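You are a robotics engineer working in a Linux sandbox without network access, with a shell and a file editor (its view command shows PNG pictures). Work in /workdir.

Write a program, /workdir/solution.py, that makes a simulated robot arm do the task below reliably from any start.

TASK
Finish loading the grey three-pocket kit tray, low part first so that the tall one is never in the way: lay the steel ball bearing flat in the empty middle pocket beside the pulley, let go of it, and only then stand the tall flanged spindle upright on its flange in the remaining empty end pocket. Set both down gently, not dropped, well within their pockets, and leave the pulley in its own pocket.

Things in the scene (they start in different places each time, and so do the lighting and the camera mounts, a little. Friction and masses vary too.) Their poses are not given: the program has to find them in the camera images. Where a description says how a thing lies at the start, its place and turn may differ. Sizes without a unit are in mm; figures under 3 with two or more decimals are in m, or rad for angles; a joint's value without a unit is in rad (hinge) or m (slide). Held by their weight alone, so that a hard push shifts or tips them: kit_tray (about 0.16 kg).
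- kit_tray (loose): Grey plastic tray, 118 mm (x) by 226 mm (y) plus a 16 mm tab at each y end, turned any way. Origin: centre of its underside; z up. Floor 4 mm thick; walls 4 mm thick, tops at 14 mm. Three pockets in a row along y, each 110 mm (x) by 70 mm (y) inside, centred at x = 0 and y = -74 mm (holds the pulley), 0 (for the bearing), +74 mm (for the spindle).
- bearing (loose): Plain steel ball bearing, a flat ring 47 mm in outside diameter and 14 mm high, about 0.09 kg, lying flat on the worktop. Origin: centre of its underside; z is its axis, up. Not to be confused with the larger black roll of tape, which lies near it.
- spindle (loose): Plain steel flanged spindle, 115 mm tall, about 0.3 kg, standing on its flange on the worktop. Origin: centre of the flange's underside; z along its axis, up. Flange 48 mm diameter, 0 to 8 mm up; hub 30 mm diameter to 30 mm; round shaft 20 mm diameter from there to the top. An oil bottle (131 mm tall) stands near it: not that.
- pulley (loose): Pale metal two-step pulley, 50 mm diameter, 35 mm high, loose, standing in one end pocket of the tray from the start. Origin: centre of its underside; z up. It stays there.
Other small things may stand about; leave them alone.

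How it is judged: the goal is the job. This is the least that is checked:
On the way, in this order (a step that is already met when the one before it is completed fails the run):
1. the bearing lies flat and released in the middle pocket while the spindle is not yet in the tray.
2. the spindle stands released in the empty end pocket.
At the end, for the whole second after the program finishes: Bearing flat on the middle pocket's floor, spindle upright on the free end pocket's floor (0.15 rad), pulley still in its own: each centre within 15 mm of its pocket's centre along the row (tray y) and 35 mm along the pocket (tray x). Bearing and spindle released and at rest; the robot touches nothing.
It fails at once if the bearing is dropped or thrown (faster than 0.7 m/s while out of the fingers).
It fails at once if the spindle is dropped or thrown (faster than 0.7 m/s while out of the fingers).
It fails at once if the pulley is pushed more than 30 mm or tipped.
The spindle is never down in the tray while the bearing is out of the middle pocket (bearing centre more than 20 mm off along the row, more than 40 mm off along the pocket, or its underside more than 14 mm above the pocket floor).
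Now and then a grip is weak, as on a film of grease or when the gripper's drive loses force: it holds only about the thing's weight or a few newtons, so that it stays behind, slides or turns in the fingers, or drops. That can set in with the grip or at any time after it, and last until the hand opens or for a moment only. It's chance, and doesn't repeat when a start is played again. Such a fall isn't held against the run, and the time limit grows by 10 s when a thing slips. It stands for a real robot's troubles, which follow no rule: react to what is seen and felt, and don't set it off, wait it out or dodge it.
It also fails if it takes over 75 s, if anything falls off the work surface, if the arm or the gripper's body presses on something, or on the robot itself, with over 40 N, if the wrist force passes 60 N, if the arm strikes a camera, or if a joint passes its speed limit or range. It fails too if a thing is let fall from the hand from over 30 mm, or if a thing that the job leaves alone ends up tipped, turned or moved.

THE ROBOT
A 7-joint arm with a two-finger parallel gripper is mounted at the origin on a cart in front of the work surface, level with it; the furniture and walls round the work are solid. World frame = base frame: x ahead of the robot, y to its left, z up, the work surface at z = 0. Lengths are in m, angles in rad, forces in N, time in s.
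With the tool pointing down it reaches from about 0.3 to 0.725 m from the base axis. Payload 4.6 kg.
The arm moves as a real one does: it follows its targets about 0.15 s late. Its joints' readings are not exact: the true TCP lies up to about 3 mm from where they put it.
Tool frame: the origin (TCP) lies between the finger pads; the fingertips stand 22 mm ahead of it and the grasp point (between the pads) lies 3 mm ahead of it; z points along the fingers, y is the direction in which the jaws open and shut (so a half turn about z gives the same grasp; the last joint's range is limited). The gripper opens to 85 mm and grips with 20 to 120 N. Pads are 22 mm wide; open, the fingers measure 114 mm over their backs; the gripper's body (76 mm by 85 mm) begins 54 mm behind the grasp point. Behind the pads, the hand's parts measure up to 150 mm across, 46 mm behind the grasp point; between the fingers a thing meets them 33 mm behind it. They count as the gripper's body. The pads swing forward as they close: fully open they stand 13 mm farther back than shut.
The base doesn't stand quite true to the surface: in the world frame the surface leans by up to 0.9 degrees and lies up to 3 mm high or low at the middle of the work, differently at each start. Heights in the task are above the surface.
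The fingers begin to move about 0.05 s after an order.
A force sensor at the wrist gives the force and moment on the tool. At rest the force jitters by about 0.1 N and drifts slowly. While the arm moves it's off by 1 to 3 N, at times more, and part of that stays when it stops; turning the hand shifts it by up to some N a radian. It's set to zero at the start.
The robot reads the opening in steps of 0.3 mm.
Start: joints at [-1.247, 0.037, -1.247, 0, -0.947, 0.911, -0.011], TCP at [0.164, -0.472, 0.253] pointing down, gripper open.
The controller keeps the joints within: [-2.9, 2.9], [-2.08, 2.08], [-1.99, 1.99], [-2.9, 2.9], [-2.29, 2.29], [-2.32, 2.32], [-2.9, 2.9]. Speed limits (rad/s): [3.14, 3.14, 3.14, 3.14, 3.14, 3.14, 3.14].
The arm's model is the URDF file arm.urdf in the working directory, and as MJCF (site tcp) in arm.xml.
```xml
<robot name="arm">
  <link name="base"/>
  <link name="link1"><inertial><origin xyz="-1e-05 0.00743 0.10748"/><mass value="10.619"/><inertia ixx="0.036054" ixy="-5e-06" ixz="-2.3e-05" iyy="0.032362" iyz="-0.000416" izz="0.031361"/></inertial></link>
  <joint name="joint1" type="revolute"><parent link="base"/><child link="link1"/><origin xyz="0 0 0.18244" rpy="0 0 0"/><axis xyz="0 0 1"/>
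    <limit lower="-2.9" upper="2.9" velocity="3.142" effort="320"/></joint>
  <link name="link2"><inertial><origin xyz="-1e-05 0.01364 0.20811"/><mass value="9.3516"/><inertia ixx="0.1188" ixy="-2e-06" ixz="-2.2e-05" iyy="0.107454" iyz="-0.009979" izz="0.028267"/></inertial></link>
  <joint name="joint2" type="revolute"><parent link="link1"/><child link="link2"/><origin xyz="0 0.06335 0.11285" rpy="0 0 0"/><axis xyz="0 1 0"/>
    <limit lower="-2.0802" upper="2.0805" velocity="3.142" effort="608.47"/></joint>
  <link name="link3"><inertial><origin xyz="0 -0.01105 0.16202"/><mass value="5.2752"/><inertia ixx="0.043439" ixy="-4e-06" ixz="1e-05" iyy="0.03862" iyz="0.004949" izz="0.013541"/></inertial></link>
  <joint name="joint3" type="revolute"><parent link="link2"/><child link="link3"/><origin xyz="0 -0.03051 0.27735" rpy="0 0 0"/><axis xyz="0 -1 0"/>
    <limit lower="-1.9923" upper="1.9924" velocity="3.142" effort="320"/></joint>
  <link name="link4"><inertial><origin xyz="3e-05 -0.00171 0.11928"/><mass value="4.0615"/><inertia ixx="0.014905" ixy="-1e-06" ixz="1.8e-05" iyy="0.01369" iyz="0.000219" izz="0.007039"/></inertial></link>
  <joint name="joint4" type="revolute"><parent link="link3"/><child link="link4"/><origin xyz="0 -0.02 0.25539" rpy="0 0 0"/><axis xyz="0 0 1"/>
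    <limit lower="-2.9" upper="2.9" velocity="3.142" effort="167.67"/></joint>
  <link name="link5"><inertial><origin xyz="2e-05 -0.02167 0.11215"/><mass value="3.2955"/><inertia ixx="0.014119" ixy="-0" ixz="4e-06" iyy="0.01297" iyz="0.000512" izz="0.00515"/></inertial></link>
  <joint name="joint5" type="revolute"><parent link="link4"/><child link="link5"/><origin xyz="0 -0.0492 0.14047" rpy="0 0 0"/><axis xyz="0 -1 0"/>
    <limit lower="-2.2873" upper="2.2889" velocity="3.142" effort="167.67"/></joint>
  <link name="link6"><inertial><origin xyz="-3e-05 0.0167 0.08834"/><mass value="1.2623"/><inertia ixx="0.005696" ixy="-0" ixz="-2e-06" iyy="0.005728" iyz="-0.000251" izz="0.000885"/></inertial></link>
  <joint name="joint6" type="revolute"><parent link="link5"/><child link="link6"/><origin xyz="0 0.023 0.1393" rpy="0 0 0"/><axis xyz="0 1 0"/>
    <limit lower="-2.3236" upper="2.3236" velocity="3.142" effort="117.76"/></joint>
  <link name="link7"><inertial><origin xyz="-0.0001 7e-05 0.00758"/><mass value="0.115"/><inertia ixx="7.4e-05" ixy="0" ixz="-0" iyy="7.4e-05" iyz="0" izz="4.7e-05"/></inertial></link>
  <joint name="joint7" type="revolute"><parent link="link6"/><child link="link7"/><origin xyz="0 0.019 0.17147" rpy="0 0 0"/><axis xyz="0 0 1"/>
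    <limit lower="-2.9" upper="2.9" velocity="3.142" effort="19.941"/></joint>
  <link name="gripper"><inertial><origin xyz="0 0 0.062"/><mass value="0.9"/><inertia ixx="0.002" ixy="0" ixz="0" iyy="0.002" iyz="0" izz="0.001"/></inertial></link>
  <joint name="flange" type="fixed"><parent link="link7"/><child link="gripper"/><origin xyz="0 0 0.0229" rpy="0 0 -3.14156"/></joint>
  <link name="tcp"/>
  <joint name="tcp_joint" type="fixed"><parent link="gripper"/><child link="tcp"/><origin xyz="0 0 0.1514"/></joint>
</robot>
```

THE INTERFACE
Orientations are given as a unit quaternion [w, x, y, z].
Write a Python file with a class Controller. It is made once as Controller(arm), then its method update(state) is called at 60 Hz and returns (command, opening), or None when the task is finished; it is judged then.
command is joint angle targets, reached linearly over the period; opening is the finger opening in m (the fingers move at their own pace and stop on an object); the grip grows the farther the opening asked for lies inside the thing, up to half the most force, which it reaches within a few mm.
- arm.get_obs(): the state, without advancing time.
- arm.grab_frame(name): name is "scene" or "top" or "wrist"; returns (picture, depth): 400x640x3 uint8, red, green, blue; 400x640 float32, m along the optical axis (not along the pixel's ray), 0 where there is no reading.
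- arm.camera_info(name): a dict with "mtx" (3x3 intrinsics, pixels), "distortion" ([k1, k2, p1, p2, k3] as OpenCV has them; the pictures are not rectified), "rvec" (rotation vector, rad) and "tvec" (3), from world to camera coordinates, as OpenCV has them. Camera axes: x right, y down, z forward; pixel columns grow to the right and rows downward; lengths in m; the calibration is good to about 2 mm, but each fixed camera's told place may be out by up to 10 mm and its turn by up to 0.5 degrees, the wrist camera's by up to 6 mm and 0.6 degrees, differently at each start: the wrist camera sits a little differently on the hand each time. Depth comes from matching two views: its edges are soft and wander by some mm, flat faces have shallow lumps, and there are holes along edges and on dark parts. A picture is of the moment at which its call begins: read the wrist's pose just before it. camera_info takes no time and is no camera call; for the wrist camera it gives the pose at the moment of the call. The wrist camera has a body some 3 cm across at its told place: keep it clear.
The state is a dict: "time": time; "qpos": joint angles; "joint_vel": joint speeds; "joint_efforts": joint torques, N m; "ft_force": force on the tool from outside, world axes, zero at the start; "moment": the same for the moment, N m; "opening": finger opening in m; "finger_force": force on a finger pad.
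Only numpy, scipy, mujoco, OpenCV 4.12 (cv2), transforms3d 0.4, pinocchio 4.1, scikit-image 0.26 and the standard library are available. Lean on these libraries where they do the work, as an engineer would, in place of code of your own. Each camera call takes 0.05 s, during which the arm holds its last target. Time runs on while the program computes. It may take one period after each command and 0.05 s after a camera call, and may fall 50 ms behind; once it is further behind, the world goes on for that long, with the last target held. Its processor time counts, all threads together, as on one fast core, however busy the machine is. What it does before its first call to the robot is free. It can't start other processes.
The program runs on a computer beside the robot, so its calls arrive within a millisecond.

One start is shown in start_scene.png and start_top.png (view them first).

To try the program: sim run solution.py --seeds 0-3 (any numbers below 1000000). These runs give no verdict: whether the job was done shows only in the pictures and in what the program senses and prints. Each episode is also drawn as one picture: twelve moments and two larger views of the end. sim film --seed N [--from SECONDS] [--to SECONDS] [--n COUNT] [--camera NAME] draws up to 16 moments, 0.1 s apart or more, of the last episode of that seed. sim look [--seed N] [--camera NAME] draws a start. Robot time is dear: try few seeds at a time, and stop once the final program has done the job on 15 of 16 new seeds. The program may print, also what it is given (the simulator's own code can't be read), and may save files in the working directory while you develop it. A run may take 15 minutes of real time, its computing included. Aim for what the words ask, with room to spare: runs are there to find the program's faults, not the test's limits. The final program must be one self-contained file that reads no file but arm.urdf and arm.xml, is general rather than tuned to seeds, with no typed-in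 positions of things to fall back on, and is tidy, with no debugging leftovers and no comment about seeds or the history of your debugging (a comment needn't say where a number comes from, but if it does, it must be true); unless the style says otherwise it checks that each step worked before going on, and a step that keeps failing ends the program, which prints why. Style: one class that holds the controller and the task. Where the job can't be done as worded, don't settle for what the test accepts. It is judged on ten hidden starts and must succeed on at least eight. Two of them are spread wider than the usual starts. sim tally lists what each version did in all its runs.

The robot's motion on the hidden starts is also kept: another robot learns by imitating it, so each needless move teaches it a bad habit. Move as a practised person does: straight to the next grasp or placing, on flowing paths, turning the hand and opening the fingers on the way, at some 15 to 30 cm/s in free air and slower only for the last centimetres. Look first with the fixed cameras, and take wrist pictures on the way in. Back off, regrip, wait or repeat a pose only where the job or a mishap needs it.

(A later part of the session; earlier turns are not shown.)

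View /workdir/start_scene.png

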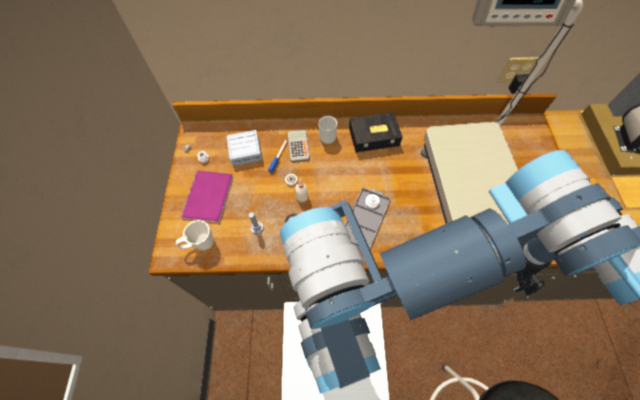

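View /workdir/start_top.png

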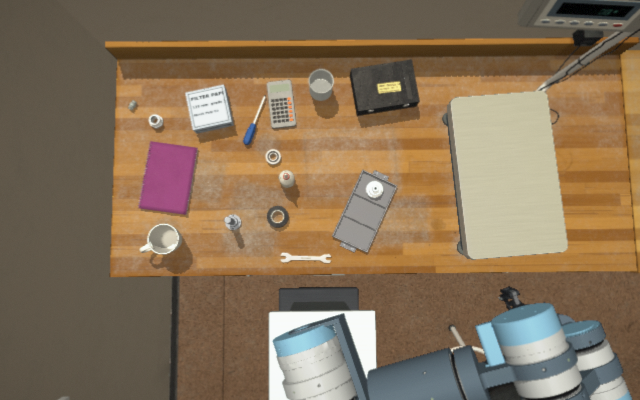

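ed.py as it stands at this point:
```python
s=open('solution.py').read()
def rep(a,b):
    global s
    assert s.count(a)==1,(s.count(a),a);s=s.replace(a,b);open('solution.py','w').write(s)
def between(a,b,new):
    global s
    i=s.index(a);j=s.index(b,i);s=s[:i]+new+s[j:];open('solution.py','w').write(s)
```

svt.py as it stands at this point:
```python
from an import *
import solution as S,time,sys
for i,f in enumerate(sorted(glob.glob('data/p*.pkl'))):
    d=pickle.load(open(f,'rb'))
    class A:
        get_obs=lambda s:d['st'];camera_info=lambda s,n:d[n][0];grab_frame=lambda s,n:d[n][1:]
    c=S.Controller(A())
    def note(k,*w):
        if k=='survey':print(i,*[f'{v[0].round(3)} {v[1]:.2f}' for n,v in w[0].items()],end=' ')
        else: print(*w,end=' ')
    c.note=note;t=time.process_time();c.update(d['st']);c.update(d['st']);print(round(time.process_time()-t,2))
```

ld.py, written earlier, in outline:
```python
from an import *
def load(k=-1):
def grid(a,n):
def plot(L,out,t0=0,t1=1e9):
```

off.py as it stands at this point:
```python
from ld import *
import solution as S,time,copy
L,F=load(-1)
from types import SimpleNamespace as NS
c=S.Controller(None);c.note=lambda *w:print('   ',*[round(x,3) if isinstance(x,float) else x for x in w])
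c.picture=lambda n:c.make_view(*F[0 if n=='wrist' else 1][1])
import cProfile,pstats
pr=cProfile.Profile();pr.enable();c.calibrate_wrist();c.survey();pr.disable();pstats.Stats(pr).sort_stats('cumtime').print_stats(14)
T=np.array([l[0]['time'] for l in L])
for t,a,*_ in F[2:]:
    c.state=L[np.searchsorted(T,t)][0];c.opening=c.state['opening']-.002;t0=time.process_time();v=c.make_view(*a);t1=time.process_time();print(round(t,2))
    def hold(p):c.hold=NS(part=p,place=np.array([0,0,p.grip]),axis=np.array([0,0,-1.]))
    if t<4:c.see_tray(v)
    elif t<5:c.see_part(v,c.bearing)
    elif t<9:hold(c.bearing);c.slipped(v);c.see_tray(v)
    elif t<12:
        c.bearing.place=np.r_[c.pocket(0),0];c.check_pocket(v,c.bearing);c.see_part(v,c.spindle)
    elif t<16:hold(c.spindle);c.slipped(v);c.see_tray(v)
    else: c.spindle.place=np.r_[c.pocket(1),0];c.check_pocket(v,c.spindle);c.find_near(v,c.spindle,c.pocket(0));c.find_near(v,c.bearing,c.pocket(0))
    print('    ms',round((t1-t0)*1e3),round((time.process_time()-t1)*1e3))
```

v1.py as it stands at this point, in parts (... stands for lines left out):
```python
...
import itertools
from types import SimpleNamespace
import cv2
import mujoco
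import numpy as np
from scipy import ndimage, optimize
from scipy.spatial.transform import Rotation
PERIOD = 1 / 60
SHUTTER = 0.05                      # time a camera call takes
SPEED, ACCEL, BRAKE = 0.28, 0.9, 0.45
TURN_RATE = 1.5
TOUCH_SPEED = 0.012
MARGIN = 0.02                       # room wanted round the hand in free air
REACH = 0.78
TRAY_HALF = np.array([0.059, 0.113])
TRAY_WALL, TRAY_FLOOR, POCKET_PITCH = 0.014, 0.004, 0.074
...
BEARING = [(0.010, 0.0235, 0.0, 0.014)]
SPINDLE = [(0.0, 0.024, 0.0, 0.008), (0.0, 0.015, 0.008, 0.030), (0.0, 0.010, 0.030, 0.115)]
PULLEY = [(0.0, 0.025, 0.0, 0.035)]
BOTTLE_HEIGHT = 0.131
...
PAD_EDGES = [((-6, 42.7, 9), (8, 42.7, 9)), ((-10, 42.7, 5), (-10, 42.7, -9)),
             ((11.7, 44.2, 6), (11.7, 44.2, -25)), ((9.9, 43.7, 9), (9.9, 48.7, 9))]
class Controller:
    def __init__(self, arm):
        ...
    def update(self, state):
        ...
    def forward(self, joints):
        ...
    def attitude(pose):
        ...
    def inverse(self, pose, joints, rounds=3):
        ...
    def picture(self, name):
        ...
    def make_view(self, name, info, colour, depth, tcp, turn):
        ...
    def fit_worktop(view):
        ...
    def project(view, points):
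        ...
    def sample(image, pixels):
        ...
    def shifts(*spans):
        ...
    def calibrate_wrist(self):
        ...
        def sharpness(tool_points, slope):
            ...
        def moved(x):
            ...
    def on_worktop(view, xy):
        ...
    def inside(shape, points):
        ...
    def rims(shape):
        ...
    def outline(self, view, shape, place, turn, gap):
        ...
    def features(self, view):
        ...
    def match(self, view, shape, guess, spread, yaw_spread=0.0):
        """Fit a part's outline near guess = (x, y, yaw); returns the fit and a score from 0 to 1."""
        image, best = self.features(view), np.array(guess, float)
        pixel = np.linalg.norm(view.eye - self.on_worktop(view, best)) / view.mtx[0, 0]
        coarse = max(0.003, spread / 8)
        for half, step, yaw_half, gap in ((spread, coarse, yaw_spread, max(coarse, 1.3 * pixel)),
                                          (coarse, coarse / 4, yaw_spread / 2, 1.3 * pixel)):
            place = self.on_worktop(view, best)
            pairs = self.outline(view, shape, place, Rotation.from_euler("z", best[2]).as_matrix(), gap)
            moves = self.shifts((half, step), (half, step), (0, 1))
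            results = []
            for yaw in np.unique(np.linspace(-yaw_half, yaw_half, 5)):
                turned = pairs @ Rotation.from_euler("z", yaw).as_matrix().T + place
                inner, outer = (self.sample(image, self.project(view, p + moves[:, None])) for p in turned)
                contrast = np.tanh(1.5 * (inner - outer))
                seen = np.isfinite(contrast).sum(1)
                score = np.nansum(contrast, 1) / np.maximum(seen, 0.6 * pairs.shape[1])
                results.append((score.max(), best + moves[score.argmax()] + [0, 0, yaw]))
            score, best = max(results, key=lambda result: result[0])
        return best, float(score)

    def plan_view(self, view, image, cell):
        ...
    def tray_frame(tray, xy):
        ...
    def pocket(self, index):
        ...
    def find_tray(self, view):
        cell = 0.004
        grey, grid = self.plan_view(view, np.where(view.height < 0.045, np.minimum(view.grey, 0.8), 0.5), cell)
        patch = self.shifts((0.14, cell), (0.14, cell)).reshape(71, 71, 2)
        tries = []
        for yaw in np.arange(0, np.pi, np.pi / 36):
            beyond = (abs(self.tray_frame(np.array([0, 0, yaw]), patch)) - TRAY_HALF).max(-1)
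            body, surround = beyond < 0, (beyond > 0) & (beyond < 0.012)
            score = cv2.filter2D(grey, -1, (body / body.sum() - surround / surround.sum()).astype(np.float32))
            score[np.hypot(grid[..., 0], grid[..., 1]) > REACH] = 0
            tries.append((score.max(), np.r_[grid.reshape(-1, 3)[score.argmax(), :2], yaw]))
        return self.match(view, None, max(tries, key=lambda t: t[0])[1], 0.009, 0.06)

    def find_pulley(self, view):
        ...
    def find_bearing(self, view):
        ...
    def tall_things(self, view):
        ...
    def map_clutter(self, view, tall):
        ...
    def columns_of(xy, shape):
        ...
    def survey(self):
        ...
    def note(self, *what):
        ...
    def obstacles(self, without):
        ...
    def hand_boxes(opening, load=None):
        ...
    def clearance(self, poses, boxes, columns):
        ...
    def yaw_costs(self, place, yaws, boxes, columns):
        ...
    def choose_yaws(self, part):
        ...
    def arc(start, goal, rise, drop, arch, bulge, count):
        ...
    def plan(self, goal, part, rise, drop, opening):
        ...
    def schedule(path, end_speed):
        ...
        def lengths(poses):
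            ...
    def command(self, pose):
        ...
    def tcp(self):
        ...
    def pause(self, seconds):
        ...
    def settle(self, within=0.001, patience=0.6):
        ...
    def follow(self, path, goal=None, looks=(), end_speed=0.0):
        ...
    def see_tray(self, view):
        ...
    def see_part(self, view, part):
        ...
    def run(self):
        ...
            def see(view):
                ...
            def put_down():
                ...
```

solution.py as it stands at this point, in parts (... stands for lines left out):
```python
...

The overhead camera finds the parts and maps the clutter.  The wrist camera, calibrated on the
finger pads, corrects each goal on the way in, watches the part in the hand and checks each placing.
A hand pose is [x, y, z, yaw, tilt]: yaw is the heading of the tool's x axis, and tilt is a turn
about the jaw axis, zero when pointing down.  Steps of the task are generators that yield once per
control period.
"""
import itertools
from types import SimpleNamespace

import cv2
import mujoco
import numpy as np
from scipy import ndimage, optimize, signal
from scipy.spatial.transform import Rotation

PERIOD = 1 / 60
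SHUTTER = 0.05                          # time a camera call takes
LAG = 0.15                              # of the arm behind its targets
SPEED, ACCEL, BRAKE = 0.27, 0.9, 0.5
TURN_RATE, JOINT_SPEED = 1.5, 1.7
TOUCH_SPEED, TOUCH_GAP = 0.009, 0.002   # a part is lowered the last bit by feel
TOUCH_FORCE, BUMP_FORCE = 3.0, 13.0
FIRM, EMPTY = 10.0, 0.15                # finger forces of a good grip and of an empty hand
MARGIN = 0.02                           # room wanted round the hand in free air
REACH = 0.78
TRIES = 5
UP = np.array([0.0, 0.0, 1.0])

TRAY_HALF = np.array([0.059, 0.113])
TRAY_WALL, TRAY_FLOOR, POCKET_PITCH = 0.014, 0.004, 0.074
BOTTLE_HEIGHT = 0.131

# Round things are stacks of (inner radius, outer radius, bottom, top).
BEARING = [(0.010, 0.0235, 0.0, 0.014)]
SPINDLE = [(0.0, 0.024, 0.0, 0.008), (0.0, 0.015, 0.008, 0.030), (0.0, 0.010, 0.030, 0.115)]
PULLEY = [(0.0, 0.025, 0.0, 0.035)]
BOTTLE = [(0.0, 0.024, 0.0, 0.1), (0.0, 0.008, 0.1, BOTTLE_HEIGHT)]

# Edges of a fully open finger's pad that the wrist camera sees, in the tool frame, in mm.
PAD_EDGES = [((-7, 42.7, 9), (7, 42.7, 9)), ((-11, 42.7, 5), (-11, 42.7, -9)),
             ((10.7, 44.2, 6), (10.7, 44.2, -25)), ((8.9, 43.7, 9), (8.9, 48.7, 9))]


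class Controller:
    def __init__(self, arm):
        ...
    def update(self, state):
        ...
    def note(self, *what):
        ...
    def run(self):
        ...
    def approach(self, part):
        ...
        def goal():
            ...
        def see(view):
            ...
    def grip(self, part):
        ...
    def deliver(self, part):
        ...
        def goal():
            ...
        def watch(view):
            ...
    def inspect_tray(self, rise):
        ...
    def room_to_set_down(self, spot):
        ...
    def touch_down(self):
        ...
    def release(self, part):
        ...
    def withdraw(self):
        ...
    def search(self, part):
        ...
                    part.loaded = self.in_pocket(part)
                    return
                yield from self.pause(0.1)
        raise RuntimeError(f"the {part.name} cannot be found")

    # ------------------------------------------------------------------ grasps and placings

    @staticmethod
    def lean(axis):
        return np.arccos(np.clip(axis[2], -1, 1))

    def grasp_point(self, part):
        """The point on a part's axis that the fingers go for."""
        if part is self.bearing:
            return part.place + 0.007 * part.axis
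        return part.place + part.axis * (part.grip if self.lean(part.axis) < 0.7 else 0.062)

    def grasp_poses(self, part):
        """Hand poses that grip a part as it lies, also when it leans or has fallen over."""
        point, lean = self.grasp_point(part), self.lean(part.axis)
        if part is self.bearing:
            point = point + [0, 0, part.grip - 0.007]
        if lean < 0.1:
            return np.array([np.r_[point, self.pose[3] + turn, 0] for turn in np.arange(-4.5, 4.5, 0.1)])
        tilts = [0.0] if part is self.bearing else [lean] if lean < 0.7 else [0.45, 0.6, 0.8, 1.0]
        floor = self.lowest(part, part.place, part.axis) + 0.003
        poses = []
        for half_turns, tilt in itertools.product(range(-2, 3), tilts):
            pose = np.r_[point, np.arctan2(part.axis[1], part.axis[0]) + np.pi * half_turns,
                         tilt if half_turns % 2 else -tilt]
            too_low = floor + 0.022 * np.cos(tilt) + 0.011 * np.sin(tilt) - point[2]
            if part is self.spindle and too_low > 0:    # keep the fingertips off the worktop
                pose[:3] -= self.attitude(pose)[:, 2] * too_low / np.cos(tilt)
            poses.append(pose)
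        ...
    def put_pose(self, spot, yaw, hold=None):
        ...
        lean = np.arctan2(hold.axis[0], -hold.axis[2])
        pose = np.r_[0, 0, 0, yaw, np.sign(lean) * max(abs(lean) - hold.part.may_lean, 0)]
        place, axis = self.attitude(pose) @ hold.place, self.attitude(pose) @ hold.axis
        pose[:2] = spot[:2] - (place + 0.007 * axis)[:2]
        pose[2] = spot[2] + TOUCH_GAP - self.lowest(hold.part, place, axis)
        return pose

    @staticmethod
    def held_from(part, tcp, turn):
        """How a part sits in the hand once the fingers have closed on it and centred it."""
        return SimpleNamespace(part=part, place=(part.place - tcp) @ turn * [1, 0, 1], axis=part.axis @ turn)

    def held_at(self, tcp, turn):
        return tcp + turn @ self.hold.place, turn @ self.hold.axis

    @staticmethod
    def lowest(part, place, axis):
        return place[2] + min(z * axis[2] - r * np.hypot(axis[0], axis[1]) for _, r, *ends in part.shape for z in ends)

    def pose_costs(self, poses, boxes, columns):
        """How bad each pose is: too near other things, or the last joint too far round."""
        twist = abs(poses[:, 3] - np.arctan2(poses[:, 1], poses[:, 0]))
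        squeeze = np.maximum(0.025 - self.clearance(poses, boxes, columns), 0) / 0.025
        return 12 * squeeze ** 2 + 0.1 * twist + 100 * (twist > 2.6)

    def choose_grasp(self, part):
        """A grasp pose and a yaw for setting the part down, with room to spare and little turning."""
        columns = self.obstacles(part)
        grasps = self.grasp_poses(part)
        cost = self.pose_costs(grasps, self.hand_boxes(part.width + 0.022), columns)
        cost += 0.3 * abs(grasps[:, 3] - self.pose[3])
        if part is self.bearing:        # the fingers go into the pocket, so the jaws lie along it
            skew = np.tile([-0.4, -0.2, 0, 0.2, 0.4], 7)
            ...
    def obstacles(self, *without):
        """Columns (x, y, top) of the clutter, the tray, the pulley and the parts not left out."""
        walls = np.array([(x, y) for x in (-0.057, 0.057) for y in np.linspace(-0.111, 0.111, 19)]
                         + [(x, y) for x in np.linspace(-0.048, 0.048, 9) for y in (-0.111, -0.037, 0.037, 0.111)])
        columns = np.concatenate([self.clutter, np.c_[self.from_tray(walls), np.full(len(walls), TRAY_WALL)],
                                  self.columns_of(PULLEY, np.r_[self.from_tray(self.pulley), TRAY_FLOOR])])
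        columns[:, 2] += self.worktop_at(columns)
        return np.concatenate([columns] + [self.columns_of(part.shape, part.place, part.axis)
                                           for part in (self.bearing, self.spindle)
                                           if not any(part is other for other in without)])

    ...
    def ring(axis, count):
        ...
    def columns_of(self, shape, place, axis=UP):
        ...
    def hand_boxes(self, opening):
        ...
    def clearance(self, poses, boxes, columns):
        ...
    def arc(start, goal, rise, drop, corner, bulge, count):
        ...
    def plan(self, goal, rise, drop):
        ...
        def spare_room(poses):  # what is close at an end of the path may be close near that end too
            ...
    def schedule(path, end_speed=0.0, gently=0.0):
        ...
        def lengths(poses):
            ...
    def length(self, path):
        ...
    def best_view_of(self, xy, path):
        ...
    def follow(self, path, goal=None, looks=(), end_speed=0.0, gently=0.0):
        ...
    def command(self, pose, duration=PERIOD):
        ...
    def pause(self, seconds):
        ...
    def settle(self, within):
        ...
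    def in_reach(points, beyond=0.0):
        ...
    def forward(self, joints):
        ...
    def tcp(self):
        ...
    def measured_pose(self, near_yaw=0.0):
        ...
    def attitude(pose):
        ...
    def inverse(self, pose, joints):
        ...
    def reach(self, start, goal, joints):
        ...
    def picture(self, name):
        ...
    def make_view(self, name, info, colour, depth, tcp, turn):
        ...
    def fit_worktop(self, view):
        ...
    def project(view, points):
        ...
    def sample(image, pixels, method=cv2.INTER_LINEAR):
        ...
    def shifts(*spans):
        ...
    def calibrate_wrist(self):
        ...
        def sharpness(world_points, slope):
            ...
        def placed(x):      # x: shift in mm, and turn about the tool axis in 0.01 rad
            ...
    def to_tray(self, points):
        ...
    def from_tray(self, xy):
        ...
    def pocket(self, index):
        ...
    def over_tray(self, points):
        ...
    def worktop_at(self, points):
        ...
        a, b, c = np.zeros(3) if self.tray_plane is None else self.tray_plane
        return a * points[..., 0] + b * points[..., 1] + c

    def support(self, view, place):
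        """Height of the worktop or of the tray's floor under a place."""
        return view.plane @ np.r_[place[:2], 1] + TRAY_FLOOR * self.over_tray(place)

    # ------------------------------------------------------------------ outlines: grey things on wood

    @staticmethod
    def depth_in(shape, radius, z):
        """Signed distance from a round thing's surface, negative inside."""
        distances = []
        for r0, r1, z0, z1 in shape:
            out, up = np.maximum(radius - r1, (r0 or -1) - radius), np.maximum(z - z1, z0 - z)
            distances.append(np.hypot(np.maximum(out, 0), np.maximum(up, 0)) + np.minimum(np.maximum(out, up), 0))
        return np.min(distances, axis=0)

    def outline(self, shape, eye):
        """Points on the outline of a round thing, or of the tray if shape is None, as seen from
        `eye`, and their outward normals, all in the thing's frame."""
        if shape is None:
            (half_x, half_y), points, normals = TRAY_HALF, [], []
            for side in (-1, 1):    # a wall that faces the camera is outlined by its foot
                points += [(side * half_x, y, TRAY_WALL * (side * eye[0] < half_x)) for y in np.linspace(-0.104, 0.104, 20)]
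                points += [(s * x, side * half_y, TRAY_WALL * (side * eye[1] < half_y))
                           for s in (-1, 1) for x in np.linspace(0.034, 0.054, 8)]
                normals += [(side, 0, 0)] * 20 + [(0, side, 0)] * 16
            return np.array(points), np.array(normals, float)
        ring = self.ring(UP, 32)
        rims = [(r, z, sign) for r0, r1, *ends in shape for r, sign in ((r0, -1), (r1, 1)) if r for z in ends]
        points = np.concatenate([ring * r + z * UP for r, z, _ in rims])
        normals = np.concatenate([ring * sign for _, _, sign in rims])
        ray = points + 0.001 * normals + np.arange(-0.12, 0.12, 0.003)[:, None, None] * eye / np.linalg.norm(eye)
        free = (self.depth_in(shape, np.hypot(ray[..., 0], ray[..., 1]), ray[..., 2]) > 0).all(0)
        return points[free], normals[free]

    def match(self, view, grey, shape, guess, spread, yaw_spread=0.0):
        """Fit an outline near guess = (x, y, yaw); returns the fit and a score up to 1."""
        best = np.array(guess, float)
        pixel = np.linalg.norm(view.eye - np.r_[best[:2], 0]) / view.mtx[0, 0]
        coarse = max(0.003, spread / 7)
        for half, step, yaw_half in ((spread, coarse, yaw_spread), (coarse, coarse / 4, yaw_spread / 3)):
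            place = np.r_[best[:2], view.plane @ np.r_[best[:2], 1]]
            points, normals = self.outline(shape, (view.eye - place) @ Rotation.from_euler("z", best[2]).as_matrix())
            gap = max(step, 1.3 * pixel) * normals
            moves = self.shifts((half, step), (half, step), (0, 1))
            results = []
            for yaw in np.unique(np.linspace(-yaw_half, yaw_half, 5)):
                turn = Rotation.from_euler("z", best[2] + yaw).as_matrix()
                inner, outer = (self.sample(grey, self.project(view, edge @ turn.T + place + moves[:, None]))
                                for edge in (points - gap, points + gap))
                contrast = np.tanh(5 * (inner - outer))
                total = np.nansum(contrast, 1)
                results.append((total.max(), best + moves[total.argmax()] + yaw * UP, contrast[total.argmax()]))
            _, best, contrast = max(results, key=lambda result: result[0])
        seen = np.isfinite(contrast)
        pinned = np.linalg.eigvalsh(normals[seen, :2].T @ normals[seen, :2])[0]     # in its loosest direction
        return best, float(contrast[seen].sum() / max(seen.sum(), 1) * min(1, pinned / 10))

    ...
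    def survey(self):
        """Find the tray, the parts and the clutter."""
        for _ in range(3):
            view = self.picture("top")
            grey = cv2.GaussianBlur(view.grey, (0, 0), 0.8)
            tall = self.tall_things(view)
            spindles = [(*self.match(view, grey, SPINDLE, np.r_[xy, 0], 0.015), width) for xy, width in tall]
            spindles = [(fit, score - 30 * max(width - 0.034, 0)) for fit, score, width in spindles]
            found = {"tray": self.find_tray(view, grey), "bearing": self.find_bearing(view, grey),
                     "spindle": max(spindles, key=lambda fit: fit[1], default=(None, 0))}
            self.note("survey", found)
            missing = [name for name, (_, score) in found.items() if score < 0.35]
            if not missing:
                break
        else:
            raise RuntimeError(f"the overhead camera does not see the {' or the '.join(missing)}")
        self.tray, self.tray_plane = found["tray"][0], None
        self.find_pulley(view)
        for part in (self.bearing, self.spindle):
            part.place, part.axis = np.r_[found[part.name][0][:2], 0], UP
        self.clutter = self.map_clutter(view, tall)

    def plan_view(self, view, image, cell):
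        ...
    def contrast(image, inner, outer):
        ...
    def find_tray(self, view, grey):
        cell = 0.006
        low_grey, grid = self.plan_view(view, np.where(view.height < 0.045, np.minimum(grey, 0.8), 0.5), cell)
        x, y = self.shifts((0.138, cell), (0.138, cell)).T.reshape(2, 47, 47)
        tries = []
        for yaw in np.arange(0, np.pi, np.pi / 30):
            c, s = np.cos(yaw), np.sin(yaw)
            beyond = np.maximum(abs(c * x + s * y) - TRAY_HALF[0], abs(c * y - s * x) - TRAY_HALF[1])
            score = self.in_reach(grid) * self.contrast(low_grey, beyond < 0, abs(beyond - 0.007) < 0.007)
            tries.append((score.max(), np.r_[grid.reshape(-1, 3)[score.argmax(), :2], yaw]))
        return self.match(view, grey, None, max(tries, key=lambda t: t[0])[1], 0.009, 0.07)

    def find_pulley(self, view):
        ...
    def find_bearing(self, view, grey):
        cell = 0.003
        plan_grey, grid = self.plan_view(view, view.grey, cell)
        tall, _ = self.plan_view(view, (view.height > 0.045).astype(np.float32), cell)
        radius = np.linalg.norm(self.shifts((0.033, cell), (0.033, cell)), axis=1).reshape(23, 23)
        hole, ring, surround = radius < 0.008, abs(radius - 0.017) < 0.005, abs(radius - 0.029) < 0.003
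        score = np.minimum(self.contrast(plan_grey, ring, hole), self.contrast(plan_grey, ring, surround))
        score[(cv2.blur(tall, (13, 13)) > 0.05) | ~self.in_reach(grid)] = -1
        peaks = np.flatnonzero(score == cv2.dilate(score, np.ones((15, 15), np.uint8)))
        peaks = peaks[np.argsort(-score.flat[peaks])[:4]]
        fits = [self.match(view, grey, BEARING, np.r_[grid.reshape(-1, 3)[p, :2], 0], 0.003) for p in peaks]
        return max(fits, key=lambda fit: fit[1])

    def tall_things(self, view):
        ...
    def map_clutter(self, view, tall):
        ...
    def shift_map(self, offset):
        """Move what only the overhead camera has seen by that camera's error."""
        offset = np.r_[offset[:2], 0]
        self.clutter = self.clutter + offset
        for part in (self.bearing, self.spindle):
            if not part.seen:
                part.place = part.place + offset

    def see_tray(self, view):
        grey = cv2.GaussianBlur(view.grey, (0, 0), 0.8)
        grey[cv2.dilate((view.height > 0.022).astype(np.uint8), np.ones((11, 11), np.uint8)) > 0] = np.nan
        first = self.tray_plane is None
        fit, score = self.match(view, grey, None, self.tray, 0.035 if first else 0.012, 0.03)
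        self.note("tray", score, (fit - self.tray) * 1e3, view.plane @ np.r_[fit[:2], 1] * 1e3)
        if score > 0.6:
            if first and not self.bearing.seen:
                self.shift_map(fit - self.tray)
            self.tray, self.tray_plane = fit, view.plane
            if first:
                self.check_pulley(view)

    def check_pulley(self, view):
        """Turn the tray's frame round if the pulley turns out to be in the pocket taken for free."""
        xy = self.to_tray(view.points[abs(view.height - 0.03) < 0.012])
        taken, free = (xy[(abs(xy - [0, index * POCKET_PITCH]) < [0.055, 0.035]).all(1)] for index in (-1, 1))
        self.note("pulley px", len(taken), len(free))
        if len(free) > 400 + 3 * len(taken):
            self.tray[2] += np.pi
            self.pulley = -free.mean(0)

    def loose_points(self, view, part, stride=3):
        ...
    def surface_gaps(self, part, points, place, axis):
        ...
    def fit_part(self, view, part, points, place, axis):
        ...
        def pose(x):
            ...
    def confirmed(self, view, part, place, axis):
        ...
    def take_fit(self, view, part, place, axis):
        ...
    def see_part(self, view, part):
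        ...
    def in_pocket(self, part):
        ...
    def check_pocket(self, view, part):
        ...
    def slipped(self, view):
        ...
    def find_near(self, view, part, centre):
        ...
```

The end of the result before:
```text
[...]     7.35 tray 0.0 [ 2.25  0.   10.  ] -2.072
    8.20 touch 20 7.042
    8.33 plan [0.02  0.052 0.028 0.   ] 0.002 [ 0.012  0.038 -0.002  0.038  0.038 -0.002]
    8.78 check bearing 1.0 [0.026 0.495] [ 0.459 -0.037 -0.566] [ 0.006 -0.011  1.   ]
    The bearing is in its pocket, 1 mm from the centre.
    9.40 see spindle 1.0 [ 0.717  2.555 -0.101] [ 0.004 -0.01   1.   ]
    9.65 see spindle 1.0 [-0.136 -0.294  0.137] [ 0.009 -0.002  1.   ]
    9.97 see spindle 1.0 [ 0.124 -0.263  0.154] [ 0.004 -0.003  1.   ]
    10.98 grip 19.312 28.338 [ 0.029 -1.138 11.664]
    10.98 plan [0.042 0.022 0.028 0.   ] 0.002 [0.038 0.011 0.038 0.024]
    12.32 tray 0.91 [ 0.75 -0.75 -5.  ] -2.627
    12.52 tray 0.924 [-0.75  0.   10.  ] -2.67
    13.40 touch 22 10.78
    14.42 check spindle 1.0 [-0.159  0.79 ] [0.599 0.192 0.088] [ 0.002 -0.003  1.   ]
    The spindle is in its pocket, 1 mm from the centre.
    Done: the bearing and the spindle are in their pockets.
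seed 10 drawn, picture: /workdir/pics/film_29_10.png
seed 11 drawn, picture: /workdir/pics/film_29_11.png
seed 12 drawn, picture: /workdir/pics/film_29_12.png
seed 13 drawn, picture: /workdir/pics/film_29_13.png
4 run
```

```bash
cd /workdir; python - <<'E'
from ed import *
between("    def outline(self","        ring = self.ring(UP, 32)",'''    @staticmethod
    def tray_outline(eye):
        """Points on the tray's outline as seen from `eye`, and their outward normals, in its frame."""
        (half_x, half_y), points, normals = TRAY_HALF, [], []
        for side in (-1, 1):    # a wall that faces the camera is outlined by its foot
            points += [(side * half_x, y, TRAY_WALL * (side * eye[0] < half_x)) for y in np.linspace(-0.104, 0.104, 20)]
            points += [(s * x, side * half_y, TRAY_WALL * (side * eye[1] < half_y))
                       for s in (-1, 1) for x in np.linspace(0.034, 0.054, 8)]
            normals += [(side, 0, 0)] * 20 + [(0, side, 0)] * 16
        return np.array(points), np.array(normals, float)

    @staticmethod
    def wall_flanks(_eye):
        """The same for both flanks of every wall, as the soft depth picture shows them."""
        across = np.where(abs(WALLS[:, :1]) > 0.05, [1.0, 0, 0], [0, 1.0, 0])
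        normals = np.concatenate([across, -across])
        return np.tile(WALLS - 0.003 * UP, (2, 1)) + FLANK * normals, normals

    def round_outline(self, shape, eye):
        """The same for a round thing."""
''')
between("    def match(self","        best = np.array(guess",'''    def match(self, view, image, edges, guess, spread, yaw_spread=0.0, gap=FLANK):
        """Fit edges, across which an image falls by 1 or more, near guess = (x, y, yaw).  Returns the
        fit and a score up to 1.  Parts of the image that are NaN count as hidden."""
''')
rep('''        pixel = np.linalg.norm(view.eye - np.r_[best[:2], 0]) / view.mtx[0, 0]
''','')
rep("self.outline(shape, (view.eye","edges((view.eye")
rep("            gap = max(step, 1.3 * pixel) * normals\n","")
rep("(points - gap, points + gap)","(points - FLANK * normals, points + FLANK * normals)")
rep(", gap=FLANK)",")")
rep("self.sample(grey, self.project(view, edge","self.sample(image, self.project(view, edge")
rep("np.tanh(5 * (inner - outer))","np.tanh(inner - outer)")
rep("coarse = max(0.003, spread / 7)","coarse = max(0.003, spread / 8)")
rep('''            grey = cv2.GaussianBlur(view.grey, (0, 0), 0.8)
            tall = self.tall_things(view)
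            spindles = [(*self.match(view, grey, SPINDLE, np.r_[xy, 0], 0.015), width) for xy, width in tall]
            spindles = [(fit, score - 30 * max(width - 0.034, 0)) for fit, score, width in spindles]
            found = {"tray": self.find_tray(view, grey), "bearing": self.find_bearing(view, grey),
                     "spindle": max(spindles, key=lambda fit: fit[1], default=(None, 0))}
''','''            grey = cv2.GaussianBlur(view.grey, (0, 0), 0.8) / 0.2
            tall = self.tall_things(view)
            found = {"tray": self.find_tray(view, grey), "bearing": self.find_bearing(view, grey),
                     "spindle": self.find_spindle(view, grey, tall)}
''')
rep("np.minimum(grey, 0.8), 0.5)","np.minimum(view.grey, 0.8), 0.5)")
rep("self.match(view, grey, None, max(","self.match(view, grey, self.tray_outline, max(")
rep('''        fits = [self.match(view, grey, BEARING, np.r_[grid.reshape(-1, 3)[p, :2], 0], 0.003) for p in peaks]
        return max(fits, key=lambda fit: fit[1])
''','''        edges = partial(self.round_outline, BEARING)
        fits = [self.match(view, grey, edges, np.r_[grid.reshape(-1, 3)[p, :2], 0], 0.003) for p in peaks]
        return max(fits, key=lambda fit: fit[1])

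    def find_spindle(self, view, grey, tall):
        """The tall thing with the spindle's outline; the bottle is too wide."""
        fits = []
        for xy, width in tall:
            fit, score = self.match(view, grey, partial(self.round_outline, SPINDLE), np.r_[xy, 0], 0.015)
            fits.append((fit, score - 30 * max(width - 0.034, 0)))
        return max(fits, key=lambda fit: fit[1], default=(None, 0))
''')
rep("import itertools\n","import itertools\nfrom functools import partial\n")
rep("BOTTLE_HEIGHT = 0.131\n",'''WALLS = np.array([(x, y, TRAY_WALL) for x in (-0.057, 0.057) for y in np.linspace(-0.104, 0.104, 18)]
                 + [(x, y, TRAY_WALL) for x in np.linspace(-0.048, 0.048, 10) for y in (-0.111, -0.037, 0.037, 0.111)])
FLANK = 0.0036                          # pictures are compared this far to either side of an edge
''')
rep("0.1, BOTTLE_HEIGHT)","0.1, 0.131)")
between("        walls = np.array([(x, y) for","                                  self.columns_of(PULLEY",'''        columns = np.concatenate([self.clutter, np.c_[self.from_tray(WALLS[:, :2]), WALLS[:, 2]],
''')
between("    def see_tray","    def check_pulley",'''    def see_tray(self, view):
        """Correct the tray's place from the ridges that its walls make in the depth picture."""
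        valid = view.valid.astype(np.float32)
        height = cv2.GaussianBlur(view.height, (0, 0), 1.2) / (cv2.GaussianBlur(valid, (0, 0), 1.2) + 1e-6)
        height[cv2.dilate((view.height > 0.022).astype(np.uint8), np.ones((11, 11), np.uint8)) > 0] = np.nan
        first = self.tray_plane is None
        fit, score = self.match(view, height / 0.005, self.wall_flanks, self.tray, 0.032 if first else 0.012, 0.04)
        self.note("tray", score, (fit - self.tray) * 1e3, view.plane @ np.r_[fit[:2], 1] * 1e3)
        if score > 0.5:
            if first and not self.bearing.seen:
                self.shift_map(fit - self.tray)
            self.tray, self.tray_plane = fit, view.plane
            if first:
                self.check_pulley(view)
        elif not first and np.linalg.norm(view.tcp[:2] - self.tray[:2]) < 0.15:
            self.tray_plane = view.plane

''')
rep("outlines: grey things on wood","fitting edges")
E
python svt.py | cut -c1-100; cat > off.py <<'E'
from ld import *
import solution as S,time,copy
for k in (-4,-3,-2,-1):
  L,F=load(k)
  c=S.Controller(None);c.note=lambda *w:None
  c.picture=lambda n:c.make_view(*F[0 if n=='wrist' else 1][1])
  c.calibrate_wrist();c.survey();top=c.tray.copy();ref=F[-1][3];print('run',ref,'yaws',[round(l[1][3],2) for l in L[::90]])
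  for i,(t,a,*_) in enumerate(F[2:]):
    v=c.make_view(*a);c.tray=top.copy() if i==0 else ref+[.004,-.005,.02];c.tray_plane=None if i==0 else v.plane;t0=c.tray.copy()
    if np.linalg.norm(v.tcp[:2]-ref[:2])>.2 and i:continue
    c.note=lambda n,*w:print(f'  {t:.2f} z{v.tcp[2]:.2f} {w[0]:.2f}',(w[1]+(t0-ref)*1e3).round(1),round(w[2],1)) if n=='tray' else None
    c.see_tray(v)
E
python off.py
```

```text
0 [ 0.529 -0.098  0.093] 0.91 [0.58  0.145 0.   ] 0.89 [0.455 0.165 0.   ] 0.85 -2.4900665 [0.    0.
1 [ 0.569 -0.077  2.816] 0.89 [0.58  0.254 0.   ] 0.87 [0.508 0.21  0.   ] 0.81 2.1049519 [0.   0.07
2 [ 0.554 -0.28   0.582] 0.87 [0.538 0.196 0.   ] 0.76 [0.557 0.053 0.   ] 0.89 -2.0176697 [0.    0.
3 [ 0.411 -0.119  0.512] 0.91 [0.487 0.136 0.   ] 0.74 [0.571 0.179 0.   ] 0.93 1.2277699 [0.    0.0
4 [ 0.578 -0.218  1.792] 0.85 [0.516 0.207 0.   ] 0.85 [0.531 0.002 0.   ] 0.92 -1.5307922 [0.    0.
5 [ 0.519 -0.097  0.5  ] 0.92 [0.433 0.271 0.   ] 0.88 [0.536 0.266 0.   ] 0.93 -1.4885406 [0.    0.
6 [ 0.482 -0.125  2.362] 0.91 [ 0.673 -0.002  0.   ] 0.87 [0.527 0.194 0.   ] 0.89 -1.6914845 [0.   
7 [ 0.513 -0.23   1.419] 0.92 [0.459 0.202 0.   ] 0.80 [0.615 0.172 0.   ] 0.89 -1.9138298 [0.    0.
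8 [ 0.499 -0.121  1.745] 0.89 [0.509 0.195 0.   ] 0.83 [0.612 0.319 0.   ] 0.91 1.1043777 [0.    0.0
9 [ 0.48  -0.158  1.815] 0.91 [0.429 0.262 0.   ] 0.89 [0.41  0.117 0.   ] 0.94 0.81401443 [0.    0.
10 [ 0.489 -0.079  0.186] 0.93 [0.481 0.197 0.   ] 0.64 [0.615 0.074 0.   ] 0.93 -2.7323074 [0.    0
11 [ 0.604 -0.278  0.942] 0.86 [0.389 0.216 0.   ] 0.63 [0.566 0.153 0.   ] 0.93 -1.3317776 [0.    0
12 [ 0.628 -0.029  1.117] 0.90 [0.56  0.199 0.   ] 0.92 [0.651 0.155 0.   ] 0.89 -1.8369446 [0.    0
13 [ 0.489 -0.119  1.641] 0.89 [0.583 0.34  0.   ] 0.71 [0.528 0.16  0.   ] 0.87 -1.6332493 [0.   0.
run [ 0.6095 -0.2865  4.0841] yaws [np.float64(-1.24), np.float64(-0.85), np.float64(-0.44), np.float64(-0.43), np.float64(-0.43), np.float64(-0.43), np.float64(-1.51), np.float64(-1.53), np.float64(-1.53), np.float64(-1.53)]
  1.51 z0.23 0.91 [ -0.3   0.8 -13.3] 2.7
  6.94 z0.10 0.93 [-0.5  1.  -6.7] -1.3
  7.12 z0.08 0.94 [-1.2  1.  -6.7] -1.2
  7.34 z0.05 0.94 [ -1.2   1.7 -13.3] -1.3
  8.29 z0.03 0.95 [ -0.5   1.  -13.3] -1.5
  8.93 z0.07 0.95 [-0.5  1.  -6.7] -1.3
  13.44 z0.18 0.91 [-0.5  0.3  0. ] -0.9
  13.86 z0.17 0.90 [ 0.2 -0.5  0. ] -0.6
  14.06 z0.15 0.89 [0.2 0.3 6.7] -0.7
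  14.28 z0.12 0.91 [ 0.2 -1.2  0. ] -0.9
  15.96 z0.17 0.91 [ 0.2 -0.5 -6.7] -0.5
run [ 0.4783 -0.124   4.7921] yaws [np.float64(-1.24), np.float64(-1.24), np.float64(-1.24), np.float64(-1.24), np.float64(-0.21), np.float64(0.07), np.float64(0.07), np.float64(0.07), np.float64(0.07)]
  2.20 z0.20 0.91 [ 0.5  1.5 10. ] -3.0
  6.68 z0.09 0.94 [ 0.3 -0.5 -6.7] -1.4
  7.17 z0.09 0.94 [ 0.3  0.2 -6.7] -2.0
  7.35 z0.07 0.94 [-0.5  0.2 13.3] -2.1
  7.57 z0.05 0.95 [-1.3  0.2  0. ] -2.0
  8.78 z0.06 0.95 [-0.5  1.  -6.7] -2.0
  9.40 z0.13 0.92 [ 1.  -0.5  6.7] -2.1
  11.88 z0.16 0.92 [ 1.  -1.3  6.7] -2.2
  12.32 z0.15 0.94 [  1.   -0.5 -13.3] -2.6
  12.52 z0.14 0.93 [ 1.   1.  -6.7] -2.7
  12.73 z0.12 0.96 [ 1.  -0.5  6.7] -2.6
  14.42 z0.17 0.89 [ 1.  -1.3  6.7] -2.8
run [ 0.6255 -0.0352  4.2735] yaws [np.float64(-1.24), np.float64(-1.24), np.float64(-1.24), np.float64(-1.07), np.float64(-0.45), np.float64(-0.45), np.float64(-0.45), np.float64(-0.45)]
  2.58 z0.17 0.93 [ 1.8  1.8 11.7] 0.3
  3.02 z0.15 0.94 [ 1.   0.2 -6.7] -0.4
  5.28 z0.09 0.95 [1.  0.2 6.7] -0.4
  5.59 z0.09 0.95 [ 1.  -0.5  0. ] 0.1
  5.79 z0.08 0.95 [-0.5 -0.5 13.3] 0.4
  6.01 z0.05 0.96 [-0.5 -0.5  0. ] 0.7
  7.22 z0.07 0.95 [ 0.2 -0.5 -6.7] 0.5
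  7.54 z0.13 0.94 [ 0.2  0.2 -6.7] -0.3
  7.81 z0.16 0.93 [ 1.  -0.5 -6.7] -0.9
  8.12 z0.15 0.90 [ 0.2  0.2 -6.7] -1.2
  9.51 z0.12 0.93 [ 0.2 -0.5 -6.7] -1.1
  10.04 z0.16 0.93 [ 0.2 -0.5  0. ] -0.5
  10.26 z0.15 0.93 [  1.   -0.5 -13.3] -0.1
  10.46 z0.15 0.95 [  1.   1. -20.] 0.4
  10.68 z0.12 0.95 [ 0.2  1.  -6.7] 0.6
  12.34 z0.17 0.90 [  1.8   1.  -13.3] 0.4
run [ 0.4998 -0.078   3.3327] yaws [np.float64(-1.24), np.float64(-1.32), np.float64(-1.44), np.float64(-1.42), np.float64(-1.38), np.float64(-1.38), np.float64(-1.38), np.float64(-1.38)]
  2.67 z0.17 0.92 [1.  4.  1.7] -4.4
  3.18 z0.14 0.93 [ 1.7  2.5 -6.7] -4.2
  5.42 z0.09 0.96 [ 1.7  1.8 -6.7] -3.7
  5.82 z0.09 0.93 [ 1.7  3.3 -6.7] -3.4
  6.02 z0.07 0.95 [ 1.7  1.  -6.7] -3.3
  6.23 z0.04 0.96 [1.  1.8 6.7] -3.3
  7.33 z0.06 0.94 [  1.7   2.5 -13.3] -3.2
  7.63 z0.11 0.93 [1.7 1.  0. ] -2.9
  7.90 z0.14 0.92 [1.7 1.  0. ] -2.4
  8.23 z0.15 0.93 [  1.7   1.  -13.3] -2.2
  9.67 z0.12 0.93 [  2.5   1.  -13.3] -2.3
  10.20 z0.15 0.92 [1. 1. 0.] -2.4
  10.52 z0.15 0.91 [ 1.   1.  -6.7] -2.5
  10.72 z0.14 0.94 [0.2 2.5 0. ] -2.6
  10.93 z0.12 0.94 [  1.7   1.8 -20. ] -2.7
  12.60 z0.17 0.89 [ 1.   2.5 -6.7] -2.6
```

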